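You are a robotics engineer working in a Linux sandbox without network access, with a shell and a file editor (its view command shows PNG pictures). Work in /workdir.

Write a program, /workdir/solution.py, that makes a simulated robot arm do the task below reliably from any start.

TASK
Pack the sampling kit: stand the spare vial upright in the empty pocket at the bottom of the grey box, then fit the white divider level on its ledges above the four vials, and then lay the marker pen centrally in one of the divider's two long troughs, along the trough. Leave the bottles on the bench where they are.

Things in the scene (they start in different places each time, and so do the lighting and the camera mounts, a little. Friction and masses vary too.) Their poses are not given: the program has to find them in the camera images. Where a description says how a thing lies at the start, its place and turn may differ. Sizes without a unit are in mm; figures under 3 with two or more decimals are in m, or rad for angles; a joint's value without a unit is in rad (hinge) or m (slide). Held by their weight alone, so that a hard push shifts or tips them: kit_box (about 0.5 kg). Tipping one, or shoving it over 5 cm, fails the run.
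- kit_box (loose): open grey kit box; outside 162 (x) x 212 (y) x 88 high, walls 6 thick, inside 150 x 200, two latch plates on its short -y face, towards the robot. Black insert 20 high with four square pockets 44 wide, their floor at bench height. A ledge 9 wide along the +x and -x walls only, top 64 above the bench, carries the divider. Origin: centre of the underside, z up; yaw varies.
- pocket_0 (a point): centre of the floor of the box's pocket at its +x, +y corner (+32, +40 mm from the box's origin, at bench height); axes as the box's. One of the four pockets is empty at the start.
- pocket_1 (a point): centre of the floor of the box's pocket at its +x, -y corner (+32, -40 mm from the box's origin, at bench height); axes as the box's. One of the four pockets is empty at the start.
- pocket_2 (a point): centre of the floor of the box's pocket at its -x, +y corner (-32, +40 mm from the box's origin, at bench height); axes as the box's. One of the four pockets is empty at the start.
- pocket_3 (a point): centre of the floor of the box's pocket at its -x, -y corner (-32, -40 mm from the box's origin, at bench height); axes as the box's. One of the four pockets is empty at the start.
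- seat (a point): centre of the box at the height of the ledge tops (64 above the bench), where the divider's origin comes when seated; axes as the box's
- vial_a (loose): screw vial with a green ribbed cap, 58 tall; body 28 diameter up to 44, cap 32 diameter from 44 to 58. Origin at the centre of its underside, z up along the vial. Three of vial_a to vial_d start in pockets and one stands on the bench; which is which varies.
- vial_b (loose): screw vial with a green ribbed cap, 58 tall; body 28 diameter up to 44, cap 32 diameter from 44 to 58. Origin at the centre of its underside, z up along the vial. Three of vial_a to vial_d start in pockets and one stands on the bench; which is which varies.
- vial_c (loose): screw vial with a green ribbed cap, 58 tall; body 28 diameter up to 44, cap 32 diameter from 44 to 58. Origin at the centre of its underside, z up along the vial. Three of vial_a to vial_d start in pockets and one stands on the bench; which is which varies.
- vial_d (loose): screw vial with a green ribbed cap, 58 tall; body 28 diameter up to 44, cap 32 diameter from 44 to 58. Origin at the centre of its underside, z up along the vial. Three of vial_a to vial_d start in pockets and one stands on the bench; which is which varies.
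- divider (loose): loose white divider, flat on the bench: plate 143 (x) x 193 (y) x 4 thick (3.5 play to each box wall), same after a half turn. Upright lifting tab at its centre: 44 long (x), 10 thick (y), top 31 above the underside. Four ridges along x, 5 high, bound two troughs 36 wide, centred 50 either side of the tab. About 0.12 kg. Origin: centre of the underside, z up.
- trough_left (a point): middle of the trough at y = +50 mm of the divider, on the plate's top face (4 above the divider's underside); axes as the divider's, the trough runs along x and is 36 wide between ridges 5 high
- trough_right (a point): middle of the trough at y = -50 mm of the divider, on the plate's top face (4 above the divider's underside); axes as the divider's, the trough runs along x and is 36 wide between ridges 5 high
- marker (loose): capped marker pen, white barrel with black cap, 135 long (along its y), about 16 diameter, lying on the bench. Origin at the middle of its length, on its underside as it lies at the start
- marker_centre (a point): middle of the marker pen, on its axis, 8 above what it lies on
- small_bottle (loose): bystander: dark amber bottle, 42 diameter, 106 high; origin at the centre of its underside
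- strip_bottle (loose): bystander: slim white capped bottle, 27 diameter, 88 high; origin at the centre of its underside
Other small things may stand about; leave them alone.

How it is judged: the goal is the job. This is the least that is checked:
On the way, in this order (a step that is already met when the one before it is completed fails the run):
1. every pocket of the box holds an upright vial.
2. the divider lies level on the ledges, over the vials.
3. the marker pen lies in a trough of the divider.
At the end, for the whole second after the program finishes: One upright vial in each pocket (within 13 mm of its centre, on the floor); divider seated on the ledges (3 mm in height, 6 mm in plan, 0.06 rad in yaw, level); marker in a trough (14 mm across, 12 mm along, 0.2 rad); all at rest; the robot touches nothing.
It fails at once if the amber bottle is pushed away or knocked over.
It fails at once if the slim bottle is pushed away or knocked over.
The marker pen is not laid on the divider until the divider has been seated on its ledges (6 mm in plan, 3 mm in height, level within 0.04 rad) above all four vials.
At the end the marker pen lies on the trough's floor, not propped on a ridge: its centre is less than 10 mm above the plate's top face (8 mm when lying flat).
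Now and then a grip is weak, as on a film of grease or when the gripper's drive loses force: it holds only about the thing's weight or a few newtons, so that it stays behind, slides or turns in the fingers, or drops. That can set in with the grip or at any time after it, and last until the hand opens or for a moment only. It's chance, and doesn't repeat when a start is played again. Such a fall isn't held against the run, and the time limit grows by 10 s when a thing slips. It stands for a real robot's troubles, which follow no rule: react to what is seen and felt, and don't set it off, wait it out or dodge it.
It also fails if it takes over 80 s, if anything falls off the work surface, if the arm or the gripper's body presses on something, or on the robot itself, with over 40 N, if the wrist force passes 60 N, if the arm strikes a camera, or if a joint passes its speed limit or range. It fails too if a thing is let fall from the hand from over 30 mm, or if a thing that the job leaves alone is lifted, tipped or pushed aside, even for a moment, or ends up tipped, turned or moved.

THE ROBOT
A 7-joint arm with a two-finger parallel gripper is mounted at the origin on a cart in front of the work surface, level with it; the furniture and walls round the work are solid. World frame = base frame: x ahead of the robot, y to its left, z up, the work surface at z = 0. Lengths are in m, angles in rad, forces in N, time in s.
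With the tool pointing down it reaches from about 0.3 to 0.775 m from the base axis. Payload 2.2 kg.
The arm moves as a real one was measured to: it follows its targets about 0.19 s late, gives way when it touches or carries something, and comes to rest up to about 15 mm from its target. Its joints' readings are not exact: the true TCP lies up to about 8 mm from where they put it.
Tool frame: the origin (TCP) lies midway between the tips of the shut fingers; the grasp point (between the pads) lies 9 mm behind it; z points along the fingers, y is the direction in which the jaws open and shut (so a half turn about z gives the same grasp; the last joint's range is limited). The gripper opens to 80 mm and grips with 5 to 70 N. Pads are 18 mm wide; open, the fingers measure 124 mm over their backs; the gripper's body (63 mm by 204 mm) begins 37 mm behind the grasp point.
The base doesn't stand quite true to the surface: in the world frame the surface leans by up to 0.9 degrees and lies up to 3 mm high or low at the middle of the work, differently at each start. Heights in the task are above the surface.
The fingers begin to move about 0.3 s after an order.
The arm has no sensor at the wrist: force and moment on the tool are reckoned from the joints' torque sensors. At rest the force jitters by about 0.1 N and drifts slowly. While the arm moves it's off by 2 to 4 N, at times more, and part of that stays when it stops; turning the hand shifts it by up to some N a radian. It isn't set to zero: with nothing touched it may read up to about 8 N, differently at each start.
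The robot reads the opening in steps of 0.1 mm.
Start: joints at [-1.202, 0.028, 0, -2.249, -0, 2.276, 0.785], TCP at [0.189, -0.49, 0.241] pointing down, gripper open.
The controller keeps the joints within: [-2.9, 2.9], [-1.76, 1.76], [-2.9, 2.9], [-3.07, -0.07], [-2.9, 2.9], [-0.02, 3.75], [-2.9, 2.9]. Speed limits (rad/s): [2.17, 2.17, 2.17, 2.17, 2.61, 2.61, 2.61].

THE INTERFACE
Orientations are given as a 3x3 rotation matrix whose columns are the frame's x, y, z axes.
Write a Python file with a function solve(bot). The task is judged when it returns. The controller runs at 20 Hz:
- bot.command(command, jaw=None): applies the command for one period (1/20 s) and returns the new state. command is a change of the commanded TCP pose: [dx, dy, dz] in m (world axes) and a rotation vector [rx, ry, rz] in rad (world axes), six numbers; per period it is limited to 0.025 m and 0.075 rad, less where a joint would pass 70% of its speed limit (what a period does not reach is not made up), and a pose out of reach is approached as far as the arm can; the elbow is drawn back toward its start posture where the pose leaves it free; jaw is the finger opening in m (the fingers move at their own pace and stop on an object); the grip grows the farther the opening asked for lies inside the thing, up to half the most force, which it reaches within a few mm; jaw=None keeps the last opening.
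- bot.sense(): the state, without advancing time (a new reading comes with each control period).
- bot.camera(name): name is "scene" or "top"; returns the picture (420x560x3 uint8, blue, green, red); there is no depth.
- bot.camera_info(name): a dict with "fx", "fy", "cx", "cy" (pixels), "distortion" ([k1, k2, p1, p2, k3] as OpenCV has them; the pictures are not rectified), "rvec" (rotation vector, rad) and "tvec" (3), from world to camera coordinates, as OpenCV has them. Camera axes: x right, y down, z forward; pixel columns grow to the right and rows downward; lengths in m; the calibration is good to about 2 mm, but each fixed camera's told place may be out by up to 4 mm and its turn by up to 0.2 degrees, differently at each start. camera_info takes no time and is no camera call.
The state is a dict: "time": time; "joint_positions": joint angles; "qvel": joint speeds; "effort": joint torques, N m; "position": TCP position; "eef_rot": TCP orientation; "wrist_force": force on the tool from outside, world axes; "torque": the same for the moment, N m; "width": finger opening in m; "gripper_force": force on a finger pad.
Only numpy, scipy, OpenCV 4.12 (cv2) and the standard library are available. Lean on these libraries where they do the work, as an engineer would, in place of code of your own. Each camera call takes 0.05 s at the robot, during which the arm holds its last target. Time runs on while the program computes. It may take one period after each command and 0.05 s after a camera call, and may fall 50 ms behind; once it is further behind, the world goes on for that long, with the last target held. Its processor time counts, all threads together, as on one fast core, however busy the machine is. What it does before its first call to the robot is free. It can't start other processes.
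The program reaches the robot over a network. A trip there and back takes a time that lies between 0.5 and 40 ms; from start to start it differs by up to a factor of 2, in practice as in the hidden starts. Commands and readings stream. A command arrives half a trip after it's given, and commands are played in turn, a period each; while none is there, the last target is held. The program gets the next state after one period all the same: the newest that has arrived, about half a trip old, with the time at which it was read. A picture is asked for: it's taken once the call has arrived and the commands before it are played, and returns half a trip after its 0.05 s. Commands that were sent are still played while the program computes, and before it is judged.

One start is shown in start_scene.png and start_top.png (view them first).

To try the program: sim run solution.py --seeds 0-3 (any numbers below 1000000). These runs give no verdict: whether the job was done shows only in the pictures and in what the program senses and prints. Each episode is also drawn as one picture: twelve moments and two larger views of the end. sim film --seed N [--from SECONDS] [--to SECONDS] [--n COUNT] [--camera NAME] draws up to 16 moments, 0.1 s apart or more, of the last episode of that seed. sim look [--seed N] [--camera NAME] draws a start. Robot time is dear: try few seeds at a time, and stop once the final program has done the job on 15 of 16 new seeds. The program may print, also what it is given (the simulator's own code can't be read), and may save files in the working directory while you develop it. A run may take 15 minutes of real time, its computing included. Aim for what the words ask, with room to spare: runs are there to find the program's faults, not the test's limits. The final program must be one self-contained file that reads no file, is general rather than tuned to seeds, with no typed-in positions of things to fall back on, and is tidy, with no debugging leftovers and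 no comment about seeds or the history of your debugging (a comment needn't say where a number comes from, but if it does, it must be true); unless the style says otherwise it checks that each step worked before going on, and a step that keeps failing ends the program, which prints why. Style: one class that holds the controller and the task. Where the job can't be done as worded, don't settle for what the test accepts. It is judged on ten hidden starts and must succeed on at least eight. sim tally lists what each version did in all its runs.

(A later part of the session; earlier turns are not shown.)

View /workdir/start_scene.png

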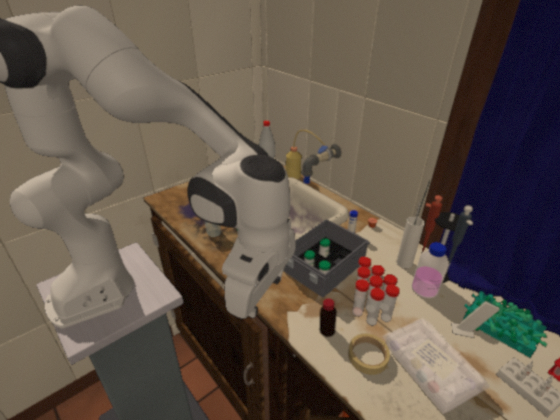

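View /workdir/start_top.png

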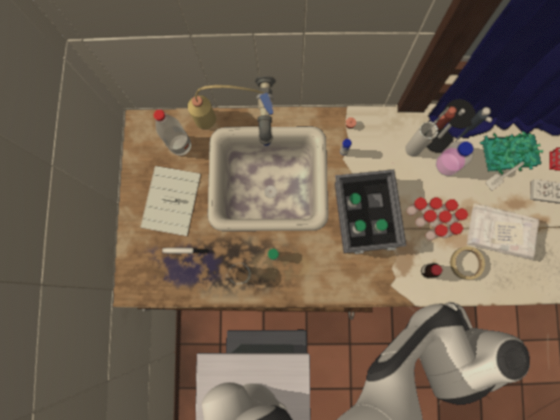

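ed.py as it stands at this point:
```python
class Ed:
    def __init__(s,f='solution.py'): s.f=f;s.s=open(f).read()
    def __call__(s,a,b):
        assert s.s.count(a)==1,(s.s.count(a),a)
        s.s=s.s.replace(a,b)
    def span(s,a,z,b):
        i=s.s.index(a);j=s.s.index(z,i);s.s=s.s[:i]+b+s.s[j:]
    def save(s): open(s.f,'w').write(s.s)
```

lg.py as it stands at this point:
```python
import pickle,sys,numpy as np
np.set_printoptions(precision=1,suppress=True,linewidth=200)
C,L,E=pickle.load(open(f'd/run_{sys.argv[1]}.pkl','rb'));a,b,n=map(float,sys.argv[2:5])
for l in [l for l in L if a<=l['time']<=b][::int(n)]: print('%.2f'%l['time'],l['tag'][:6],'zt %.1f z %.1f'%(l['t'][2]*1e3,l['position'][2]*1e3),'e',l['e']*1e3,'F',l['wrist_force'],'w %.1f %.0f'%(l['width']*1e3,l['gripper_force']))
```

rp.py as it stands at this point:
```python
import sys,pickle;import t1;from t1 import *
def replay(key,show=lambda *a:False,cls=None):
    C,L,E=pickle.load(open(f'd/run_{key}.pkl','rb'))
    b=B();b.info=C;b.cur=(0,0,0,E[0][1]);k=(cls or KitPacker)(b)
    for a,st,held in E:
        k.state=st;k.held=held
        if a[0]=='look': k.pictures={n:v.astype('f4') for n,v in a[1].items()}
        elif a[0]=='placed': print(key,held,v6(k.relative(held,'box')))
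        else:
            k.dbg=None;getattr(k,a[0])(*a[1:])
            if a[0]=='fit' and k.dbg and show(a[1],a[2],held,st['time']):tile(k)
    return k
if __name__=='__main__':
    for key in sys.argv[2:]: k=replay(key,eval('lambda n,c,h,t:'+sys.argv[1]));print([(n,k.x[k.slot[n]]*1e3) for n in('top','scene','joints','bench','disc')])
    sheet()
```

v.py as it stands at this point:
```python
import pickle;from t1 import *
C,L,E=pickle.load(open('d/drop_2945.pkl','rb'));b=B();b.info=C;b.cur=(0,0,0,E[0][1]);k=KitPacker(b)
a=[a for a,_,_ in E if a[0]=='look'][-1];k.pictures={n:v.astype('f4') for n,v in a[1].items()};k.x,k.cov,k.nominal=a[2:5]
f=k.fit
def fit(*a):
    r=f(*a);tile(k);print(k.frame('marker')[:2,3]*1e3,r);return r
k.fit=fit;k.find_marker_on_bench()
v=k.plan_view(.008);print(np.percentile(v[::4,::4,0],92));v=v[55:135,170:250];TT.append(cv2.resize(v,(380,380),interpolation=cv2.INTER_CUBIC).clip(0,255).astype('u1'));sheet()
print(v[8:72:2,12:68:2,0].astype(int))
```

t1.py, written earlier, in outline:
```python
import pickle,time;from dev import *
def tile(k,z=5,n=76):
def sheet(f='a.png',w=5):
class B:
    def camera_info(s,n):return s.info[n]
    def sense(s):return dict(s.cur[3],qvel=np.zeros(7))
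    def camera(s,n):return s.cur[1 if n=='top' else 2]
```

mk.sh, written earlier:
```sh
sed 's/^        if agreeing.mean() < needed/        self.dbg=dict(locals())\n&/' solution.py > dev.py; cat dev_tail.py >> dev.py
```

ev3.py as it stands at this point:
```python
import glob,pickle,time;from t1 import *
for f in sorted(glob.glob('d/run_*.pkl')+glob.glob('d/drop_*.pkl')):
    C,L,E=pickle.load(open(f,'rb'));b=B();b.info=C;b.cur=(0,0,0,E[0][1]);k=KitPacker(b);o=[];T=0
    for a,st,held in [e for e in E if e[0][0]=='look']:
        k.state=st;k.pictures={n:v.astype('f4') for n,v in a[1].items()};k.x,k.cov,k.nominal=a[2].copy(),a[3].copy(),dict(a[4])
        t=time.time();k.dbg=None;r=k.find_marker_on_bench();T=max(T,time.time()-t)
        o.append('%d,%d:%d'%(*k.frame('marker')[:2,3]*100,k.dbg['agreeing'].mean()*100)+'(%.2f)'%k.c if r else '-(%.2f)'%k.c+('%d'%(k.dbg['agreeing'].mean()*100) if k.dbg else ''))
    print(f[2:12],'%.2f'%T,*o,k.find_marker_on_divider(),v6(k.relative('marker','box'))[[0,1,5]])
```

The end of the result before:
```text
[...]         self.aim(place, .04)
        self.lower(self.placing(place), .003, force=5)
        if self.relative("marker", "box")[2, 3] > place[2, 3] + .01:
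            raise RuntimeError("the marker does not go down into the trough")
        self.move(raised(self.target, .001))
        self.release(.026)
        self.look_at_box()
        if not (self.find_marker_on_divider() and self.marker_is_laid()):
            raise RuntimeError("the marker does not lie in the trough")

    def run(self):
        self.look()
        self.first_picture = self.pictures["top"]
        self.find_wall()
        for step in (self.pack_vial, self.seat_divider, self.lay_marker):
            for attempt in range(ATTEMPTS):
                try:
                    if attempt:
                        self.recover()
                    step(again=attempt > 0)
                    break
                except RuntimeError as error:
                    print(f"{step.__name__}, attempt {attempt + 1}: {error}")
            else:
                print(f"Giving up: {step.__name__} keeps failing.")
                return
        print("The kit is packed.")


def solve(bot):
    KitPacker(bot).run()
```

```bash
cd /workdir; python3 - <<'E'
from ed import Ed
R=Ed()
R('''sweeps the thing in as it closes.
''','''sweeps the thing in as it closes.
        Returns whether it stood square, for only then is it known where along the pads the thing is.
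''')
R('''twists), key=cost)
''','''twists), key=cost)
        if self.intrusion(tool(half, aside, twist)) > .008:
            raise RuntimeError(f"there is no room for the hand at the {name}")
''')
R('''        self.picked_at = self.target
''','''        self.picked_at = self.target
        return twist == 0
''')
R('np.linspace(-.9, .9, 7) if','.3 * np.arange(-3, 4) if')
R('''        self.pick("marker", pose((0, 0, .003 - PEN_RADIUS)) @ DOWN, .036, -PEN_RADIUS)
''','''        square = self.pick("marker", pose((0, 0, .003 - PEN_RADIUS)) @ DOWN, .036, -PEN_RADIUS)
        if self.marker_spot is None:
            self.marker_spot = self.picked_at
        if not square:
            self.picked_at = self.marker_spot
            raise RuntimeError("the marker was gripped askew and goes back to where it first lay")
''')
R("        self.marker_seen = False\n","        self.marker_seen = False\n        self.marker_spot = None  # the waypoint of the first grip on it\n")
R('''(0, 0, yaw)), [.001] * 6)
        return True''','''(0, 0, yaw)), [.001] * 6)
        return (abs(self.relative("marker", "box")[:2, 3]) < PLATE).all()''')
R('''        if self.held and self.state["gripper_force"] < FIRM_GRIP and motion[2] > 0 and''','''        rising = motion[2] > 1e-6
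        if self.held and self.state["gripper_force"] < FIRM_GRIP and rising and''')
R("not (motion[2] > 0 and norm","not (rising and norm")
R("def settle(self, tolerance=.001, limit=20):",'def settle(self, tolerance, limit):\n        """Hold the target until the arm is within tolerance of it, for at most limit periods."""')
R("        self.picked_at = None\n","        self.picked_at = None  # the waypoint to which a held thing is returned\n")
R.save()
E
sh mk.sh; sim run drop.py --seeds 4 > o2.txt; grep -v -e 'fit ' o2.txt | grep -v caps
```

```text
seed 4: ran (52.68 s, 0.46 s of it while the program computed)
  peaks (forces smoothed over 0.04 s; joint_speed as a share of its limit): {'wrist_N': 12.48, 'joint_speed': 0.58}
  printed:
    6.5 grip vial [-0.4 -0.   0.3  0.   1.9 -0. ] 29.5
    12.6 LOWERED vial True [31.3 39.4 -0.3  2.8 -0.5 -0.3]
    21.8 touch divider err 0.7
    23.6 grip divider [-0.3  0.  -0.6 -0.  -0.6  0. ] 9.8
    31.0 LOWERED divider True [-0.8  0.8 64.4  0.5 -0.9  4.7]
    39.4 touch marker err 0.8
    41.0 grip marker [ 0.9 -0.   0.2 -0.  -0.8 -0. ] 14.6
    lay_marker, attempt 1: the marker slipped out of the fingers
    43.4 RECOVER
    lay_marker, attempt 2: there is no room for the hand at the marker
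    46.2 RECOVER
    lay_marker, attempt 3: there is no room for the hand at the marker
    48.2 RECOVER
    lay_marker, attempt 4: there is no room for the hand at the marker
    49.8 RECOVER
    lay_marker, attempt 5: there is no room for the hand at the marker
    Giving up: lay_marker keeps failing.
    51.3 FINAL divider [ 0.7  1.9 64.  -0.  -0.   2.3]
    51.3 FINAL marker [ -96.8 -109.     8.    -0.     0.  2102.8]
    key 2945
seed 4 drawn, picture: /workdir/pics/film_35_4.png
1 run
```

```bash
cd /workdir; echo "{2945:dict(marker=1.84)}" > plan.txt; sim run drop.py --seeds 4 > o2.txt; grep -v -e 'fit ' o2.txt | grep -v caps | sed 4,8d
```

```text
seed 4: stopped at 90.00 s: out of time (90.0 s, 0.35 s of it while the program computed)
  peaks (forces smoothed over 0.04 s; joint_speed as a share of its limit): {'wrist_N': 12.5, 'joint_speed': 0.57}
  printed:
    23.9 LOWERED vial True [31.4 39.6 -0.6  2.5  0.2 -0.3]
    33.1 touch divider err 0.9
    34.7 grip divider [-0.6  0.  -1.   0.  -2.7 -0. ] 9.8
    42.0 LOWERED divider True [-0.6  2.1 64.4  0.4 -0.6  5.9]
    50.5 touch marker err 1.0
    52.1 grip marker [ 0.4 -0.  -0.1 -0.   0.1 -0. ] 14.7
    lay_marker, attempt 1: the marker slipped out of the fingers
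    54.4 RECOVER
    62.0 touch marker err 0.4
    64.0 grip marker [ 1.1 -0.   0.1 -0.  -2.2  0. ] 14.5
    lay_marker, attempt 2: the marker was gripped askew and goes back to where it first lay
    64.0 RECOVER
    69.0 LOWERED marker True [-499.6 -237.7    8.7    3.5   -7.  2588.8]
    79.7 touch marker err 0.6
    81.4 grip marker [ 1.4 -0.  -0.7  0.   0.3  0. ] 14.6
    87.4 LOWERED marker True [   0.4  -45.9   92.6   -0.8   -8.6 3141.4]
    lay_marker, attempt 3: the marker does not go down into the trough
    87.4 RECOVER
    90.0 FINAL divider [ 1.5  3.  64.  -0.  -0.   1.1]
    90.0 FINAL marker [-498.6 -243.3  126.8   -8.8  -16.7 2509.4]
    key 2945
seed 4 drawn, picture: /workdir/pics/film_36_4.png
1 run
```

```bash
cd /workdir; sed -n 4,12p o2.txt; cp d/drop_2945.pkl d/run_x.pkl; python3 lg.py x 79.6 82 4;python3 lg.py x 85.6 87.5 2; cat > v.py <<'E'
from rp import *
k=replay('x',lambda n,c,h,t:n=='marker')
C,L,E=pickle.load(open('d/run_x.pkl','rb'))
for a,st,h in [e for e in E if e[0][0]=='look'][-2:]:
    k.state=st;k.held=h;k.x,k.cov,k.nominal=a[2:5];P=k.project('scene',apply(k.frame('marker'),np.outer([-.0675,.0245,.0675],[1,0,0])));m=P[[0,2]].mean(0)
    p=cv2.resize(cv2.getRectSubPix(a[1]['scene'],(63,63),tuple(m)),(380,380),interpolation=cv2.INTER_CUBIC)
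    for u in P:cv2.circle(p,tuple(((u-m)*380/63+190).astype(int)),2,(0,0,255),-1)
    TT.append(p)
sheet()
E
python3 v.py; rm d/run_x.pkl; sim film --seed 4 --from 86 --to 87.5 --n 4 --camera scene
```

View /workdir/a.png

```text
    0.3 fit box top 0.9545454545454546 0.95 1.1 
    0.3 caps [array([-27.2,  44.5]), array([-29.8, -36.1]), array([ 33.1, -36.6]), array([-219.8, -148.3])]
    0.3 fit vial top 1.0 1.00 1.8 
    6.4 grip vial [-0.5 -0.   0.3  0.   2.1 -0. ] 29.5
    pack_vial, attempt 1: the grip on the vial went weak
    6.7 RECOVER
    7.6 LOWERED vial True [-219.6 -148.2    2.9    2.5    3.    10.8]
    12.0 fit disc top 0.0 0.00 0.0 
    12.0 fit box top 0.9545454545454546 0.95 1.1 
79.61 step zt 2.8 z 8.0 e [ 0.  -0.2 -0.4 -0.4 -0.7  2. ] F [-0.3 -0.5 -0.5] w 36.0 0
79.81 step zt 6.2 z 5.6 e [-0.1 -0.2 -0.   0.6  0.5 -1.5] F [-4.1 -4.7 10.6] w 36.1 6
80.01 step zt 7.6 z 6.1 e [-0.7 -0.1  0.1 -1.5 -0.  -3.1] F [ 0.8 -1.  -1. ] w 36.0 0
80.21 step zt 8.6 z 8.6 e [-2.9  0.2 -1.  -5.9  3.1 -2.3] F [-0.7  0.7 -2.2] w 36.0 0
80.41 step zt 8.6 z 9.7 e [-1.   1.7 -1.3 -6.3  1.4 -2.5] F [-0.8 -0.7 -0.7] w 36.0 0
80.61 step zt 8.6 z 9.7 e [ 1.1  1.3 -1.1 -3.9  0.2 -3. ] F [-1.9 -2.  -0.3] w 36.0 0
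80.81 step zt 8.6 z 9.4 e [ 1.8  0.2 -0.9 -1.7  0.5  0.4] F [-0.6 -1.9 -1.1] w 36.0 0
81.01 step zt 8.6 z 9.3 e [ 2.1 -0.3 -0.8 -0.9  0.5  4.6] F [-2.2 -0.7 -1. ] w 34.3 0
81.21 step zt 8.6 z 9.3 e [ 2.  -0.1 -0.7 -0.6  0.2  6. ] F [-1.1 -0.6 -1.3] w 16.2 0
81.41 step zt 9.8 z 9.3 e [ 1.9 -0.1 -0.7 -0.5  0.1  6.3] F [-1.7 -1.1 -0.2] w 14.6 35
81.61 step zt 26.9 z 10.3 e [ 1.2  0.3  1.7 -1.6 -0.7  0.8] F [-0.9 -0.1 -1.1] w 14.6 35
81.81 step zt 63.6 z 23.0 e [-1.9  1.4  6.3  2.7 -2.6 -2.2] F [ 0.3 -1.5 -2.6] w 14.6 35
85.62 step zt 116.4 z 120.2 e [-0.1  0.2 -2.2 -1.   0.  -2.6] F [ 0.4  1.5 -1.5] w 14.6 35
85.72 step zt 115.5 z 119.4 e [ 0.6  0.2 -2.1 -0.8 -2.6 -5.2] F [ 0.8  2.2 -2.4] w 14.6 35
85.83 step zt 114.6 z 118.1 e [ 1.3  0.3 -1.7 -1.2 -5.5 -7.8] F [ 0.6  2.9 -2.3] w 14.6 35
85.92 step zt 114.6 z 116.8 e [ 1.9  0.7 -1.2 -0.8 -6.9 -9.5] F [ 0.1  1.6 -3.3] w 14.6 35
86.03 step zt 114.6 z 115.6 e [ 2.1  1.  -0.6 -0.2 -7.3 -7.7] F [ 1.3  2.  -2.6] w 14.6 35
86.12 step zt 114.6 z 114.9 e [ 1.8  0.8 -0.2  0.1 -6.8 -5.2] F [ 1.   2.  -2.3] w 14.6 35
86.22 step zt 114.6 z 114.5 e [ 1.3  0.4  0.1  0.3 -5.6 -3.4] F [ 1.   1.3 -2.1] w 14.6 35
86.33 step zt 112.2 z 114.4 e [ 0.8  0.   0.1  0.3 -4.3 -2.1] F [ 0.7  0.6 -1.7] w 14.6 35
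86.42 step zt 109.7 z 114.0 e [ 0.4 -0.4 -0.4 -0.4 -2.  -1.7] F [ 1.1  1.5 -1.1] w 14.6 35
86.53 step zt 107.3 z 112.6 e [ 0.1 -0.8 -0.5 -1.8  0.3 -1.6] F [ 1.   2.4 -1.4] w 14.6 35
86.62 step zt 104.8 z 110.2 e [ 0.1 -0.9 -0.5 -3.2  2.  -0.9] F [ 1.1  2.4 -1.9] w 14.6 35
86.72 step zt 102.4 z 107.5 e [ 0.2 -0.7 -0.2 -4.1  2.8 -0.1] F [ 0.9  1.5 -1.9] w 14.6 35
86.83 step zt 99.9 z 104.7 e [ 0.4 -0.6  0.2 -4.7  3.2  0.5] F [ 1.9  2.6 -2. ] w 14.6 35
86.92 step zt 97.5 z 102.0 e [ 0.4 -0.7  0.4 -5.   3.6  0.6] F [ 0.3  0.9 -0.6] w 14.6 35
87.03 step zt 95.0 z 99.7 e [ 0.3 -0.7  0.2 -4.3  3.9  0.2] F [ 0.9  0.2 -0.4] w 14.6 35
87.12 step zt 92.6 z 98.5 e [ 0.  -0.5 -1.1 -2.5  4.4  0.1] F [0.1 1.  0.6] w 14.6 35
87.22 step zt 90.1 z 98.1 e [-0.6 -0.3 -3.1 -0.8  5.   0. ] F [-0.2  1.7  2.1] w 14.6 35
87.33 step zt 87.7 z 97.4 e [-1.  -0.2 -4.8  0.5  5.3  0. ] F [-0.   2.2  2.8] w 14.6 35
87.42 step zt 85.2 z 96.2 e [-1.2 -0.2 -6.1  1.5  5.2  0.2] F [-0.7  3.   4.5] w 14.6 35
x vial [-219.6 -148.2    2.9    2.5    3.    10.8]
x vial [31.4 39.6 -0.6  2.5  0.2 -0.3]
x divider [-0.6  2.1 64.4  0.4 -0.6  5.9]
x marker [-499.6 -237.7    8.7    3.5   -7.  2588.8]
x marker [   0.4  -45.9   92.6   -0.8   -8.6 3141.4]
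picture: /workdir/pics/part_0_4.png
```

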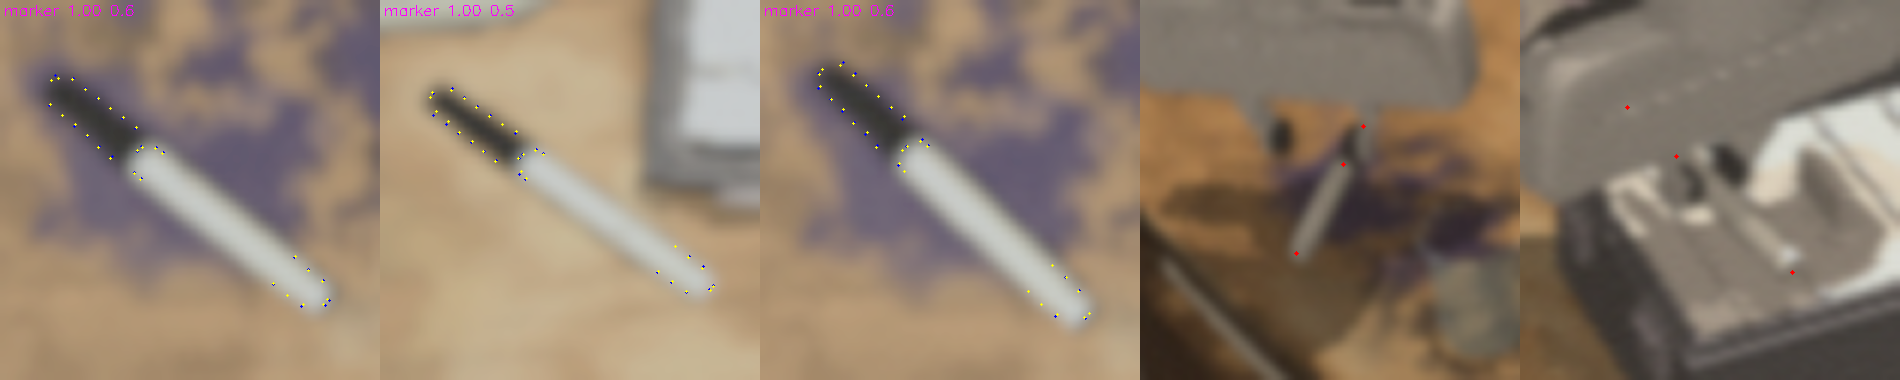

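```bash
cd /workdir; cat > v.py <<'E'
import glob;from rp import *
for f in sorted(glob.glob('d/run_*.pkl')+glob.glob('d/drop_*.pkl'))[:15]:
    C,L,E=pickle.load(open(f,'rb'));b=B();b.info=C;b.cur=(0,0,0,E[0][1]);k=KitPacker(b)
    for a,st,h in [e for e in E if e[0][0]=='look' and e[2]=='marker'][-1:]:
        k.state=st;k.held=h;k.x,k.cov,k.nominal=a[2:5];P=k.project('scene',apply(k.frame('marker'),np.outer([-.0675,0,.0245,.0675],[1,0,0])));m=P[1]
        p=cv2.resize(cv2.getRectSubPix(a[1]['scene'],(63,63),tuple(m)),(380,380),interpolation=cv2.INTER_CUBIC)
        for u in P:cv2.circle(p,tuple(((u-m)*380/63+190).astype(int)),2,(0,0,255),-1)
        cv2.putText(p,f,(3,15),0,.5,(0,255,255),1);TT.append(p)
sheet()
E
python3 v.py
```

View /workdir/a.png

View /workdir/pics/part_0_4.png

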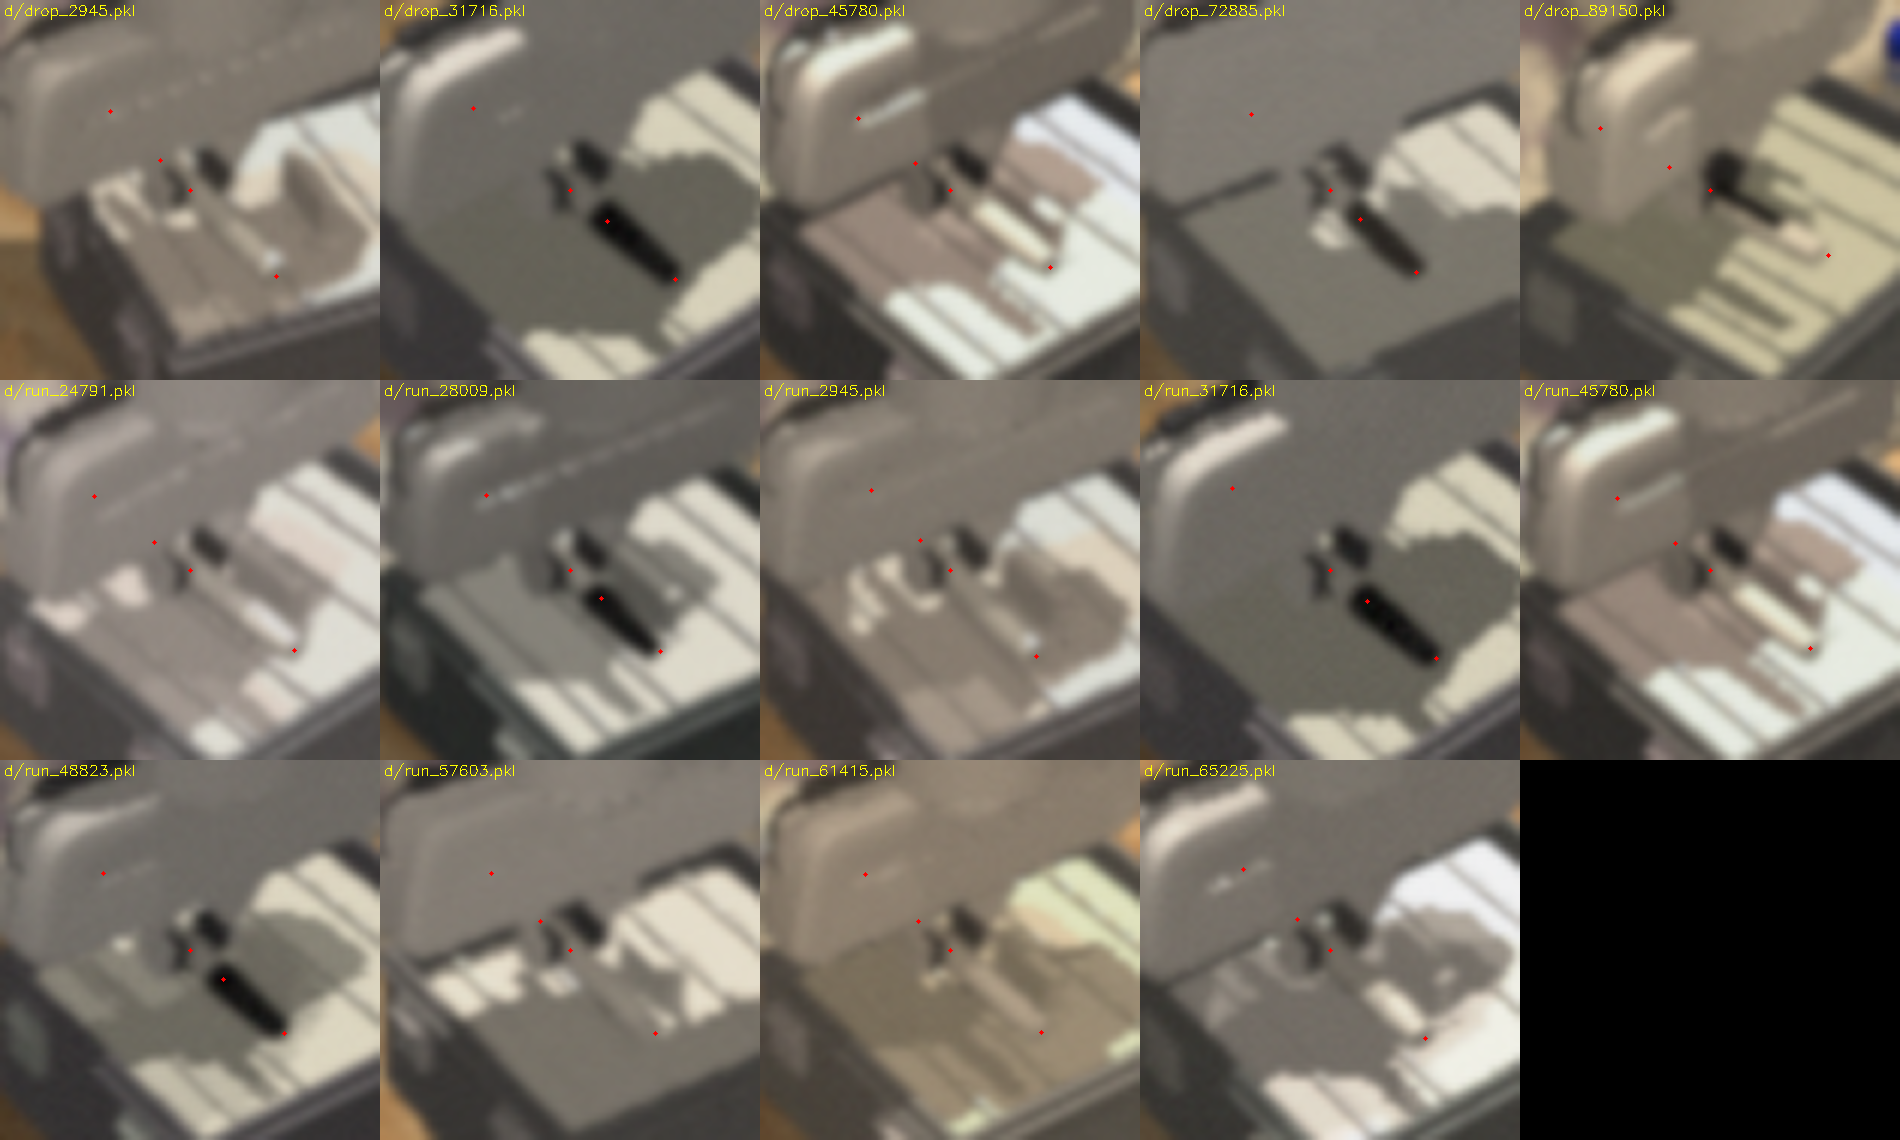

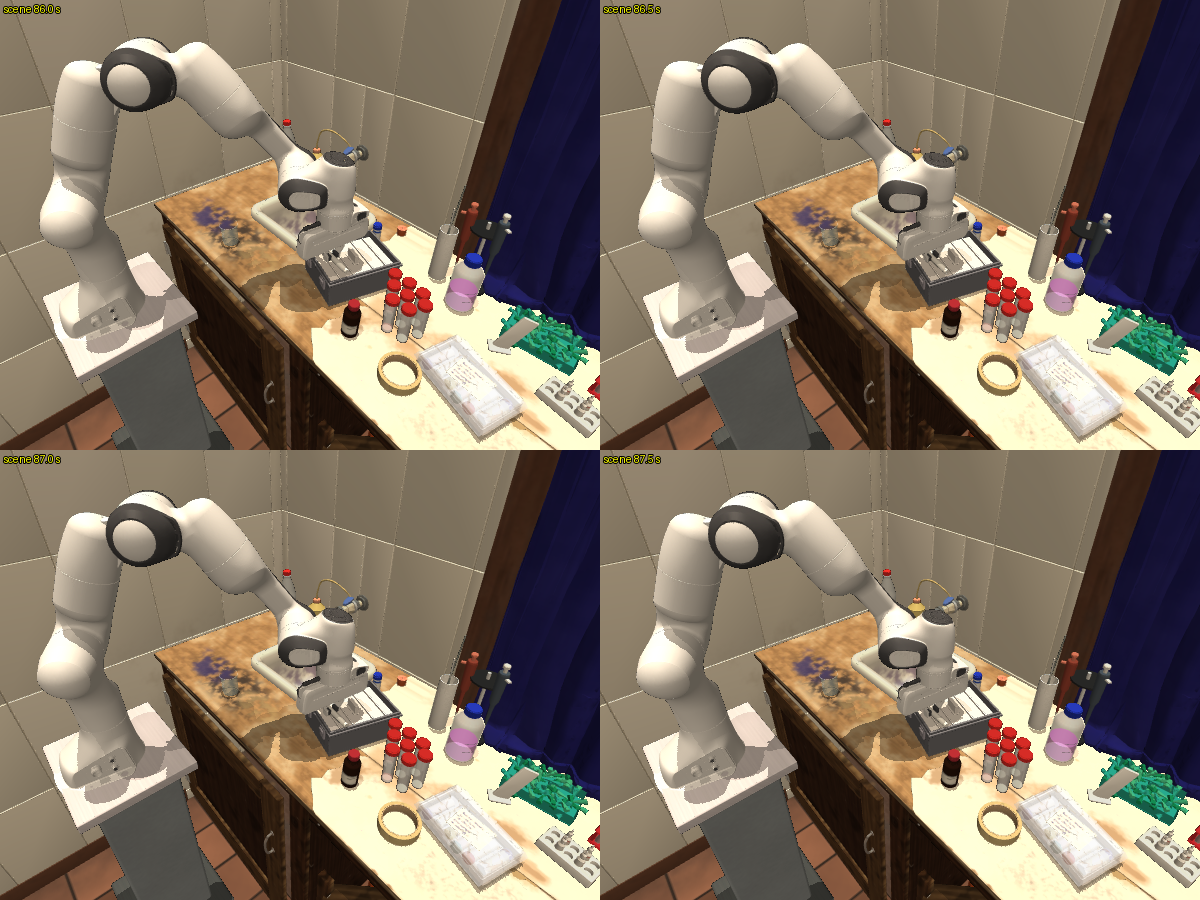

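```bash
cd /workdir; cat > ev4.py <<'E'
import glob,pickle,sys,dev;from t1 import *
def go(dy,dx=0,v=False,tight=None):
  V=[];S=[];D=[];M=[];X=[]
  for f in sorted(glob.glob('d/run_*.pkl')+glob.glob('d/drop_*.pkl')):
    C,L,E=pickle.load(open(f,'rb'));b=B();b.info=C;b.cur=(0,0,0,E[0][1]);k=KitPacker(b);low={};k.nominal['disc']=DISC_ON_LINK6@pose((dx/1e3,dy/1e3,0))
    for a,st,held in E:
        k.state=st;k.held=held
        if a[0]=='look':
            k.pictures={n:v.astype('f4') for n,v in a[1].items()}
            if 'marker' in low and not held and low['marker'][2]<85 and abs(low['marker'][0])<20:
                k.find_marker_on_divider();m=v6(k.relative('marker','box'));M.append([m[0]-low['marker'][0],np.cos(m[5]/1e3),*g]);break
        elif a[0]=='placed': low[held]=v6(k.relative(held,'box'))
        else:
            if a[0]=='note_grip':
                if len(a)==3:a=a+(a[2],)
                if a[1]=='marker':g=k.relative('marker','disc')[:2,0]
            if held=='marker' and a[1]=='marker':continue
            r=getattr(k,a[0])(*a[1:])
            if a[:3]==('fit','cap','top') if a[0]=='fit' else 0:
                p=v6(k.relative('cap','box'))[:2]
                if 'vial' in low:(V.append(p-low['vial'][:2]) if (p>0).all() else S.append(p-np.sign(p)*[32,40]))
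            if a[0]=='fit' and a[1:3]==('divider','top') and 'divider' in low:
                k.assume("divider", k.relative("box", "bench") @ pose((0,0,LEDGE)), [.003, .003, 1e-4, 1e-4, 1e-4, .03]);k.fit('divider','top')
                D.append(v6(k.relative('divider','box'))[:3]-low.pop('divider')[:3])
    X.append(k.x*1e3)
  print('dy',dy,'dx',dx,*[f'{n} {np.mean(z,0)}+-{np.std(z,0)}' for n,z in(('start',S),('vial',V),('div',D))],np.mean(X,0)[k.slot['disc']],np.mean(X,0)[k.slot['joints']])
  M=np.array(M);A=np.c_[np.ones(len(M)),M[:,1],M[:,1]*M[:,2],M[:,1]*M[:,3]];c=np.linalg.lstsq(A,M[:,0],rcond=None)[0];print(' marker',M[:,0],c,(A@c-M[:,0]).std())
  if v:print(A.T)
for a in sys.argv[1:]:go(*eval(a))
E
python3 ev4.py 0,0,1 & python3 ev4.py 2.5, & python3 ev4.py "(-2.5,)" & wait
```

```text
dy 2.5 dx 0 start [0.7 1.9]+-[1.9 1.8] vial [-2.  3.]+-[1.  0.9] div [ 0.7  1.3 -1.5]+-[0.9 0.9 1.5] [-0.3 -1.7 -0.6  1.9 -1.7 -0. ] [-0.8  1.8  0.1 -5.   2.   2.9 -4.9]
 marker [-1.6  0.1 -5.2 -5.  -2.3 -3.8 -0.2  0.9  1.2 -0.5 -0.4 -1.9 -0.6  2.4 -1.8  0.9] [-6.   0.2 -2.5 -6. ] 1.5277675525206988
dy 0 dx 0 start [0.7 1.9]+-[1.9 1.8] vial [-1.7  2.4]+-[0.9 0.8] div [ 1.1  1.1 -1.3]+-[0.9 0.9 1.4] [-0.2 -0.5 -0.5  2.8 -2.4 -0. ] [-0.5  1.9  2.  -5.3  0.2  2.4 -4.4]
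 marker [-0.6 -1.1 -3.  -3.3 -1.8 -2.3 -0.4  2.   1.8 -0.6 -0.1 -2.1 -0.5  2.7 -1.8  0.9] [-4.6  0.4 -2.6 -4.4] 1.3905937441533116
[[ 1.   1.   1.   1.   1.   1.   1.   1.   1.   1.   1.   1.   1.   1.   1.   1. ]
 [ 1.  -1.   1.  -1.  -1.   1.  -1.   1.  -1.   1.  -1.  -1.  -1.  -1.  -1.   1. ]
 [-0.9 -0.6 -0.9 -1.  -0.5 -0.9 -1.  -0.9 -0.6  0.3 -0.4 -0.1 -0.1 -0.8  0.5  0.1]
 [-0.5 -0.8  0.3 -0.  -0.8 -0.3 -0.3 -0.5 -0.8 -1.  -0.9 -1.  -1.  -0.6 -0.9 -1. ]]
dy -2.5 dx 0 start [0.7 1.9]+-[1.9 1.8] vial [-1.3  2. ]+-[0.8 0.9] div [ 1.4  0.9 -1.1]+-[0.9 0.9 1.3] [-0.2  0.8 -0.3  3.7 -2.6 -0. ] [-0.3  2.2  3.9 -5.6 -1.7  1.7 -3.8]
 marker [ 0.1 -0.4 -0.4 -1.4 -1.3 -0.8  1.1  3.   2.3 -2.3  0.1 -2.2 -0.6  3.2 -1.8  0.6] [-3.2  0.2 -3.2 -2.6] 1.3452627635788696
```

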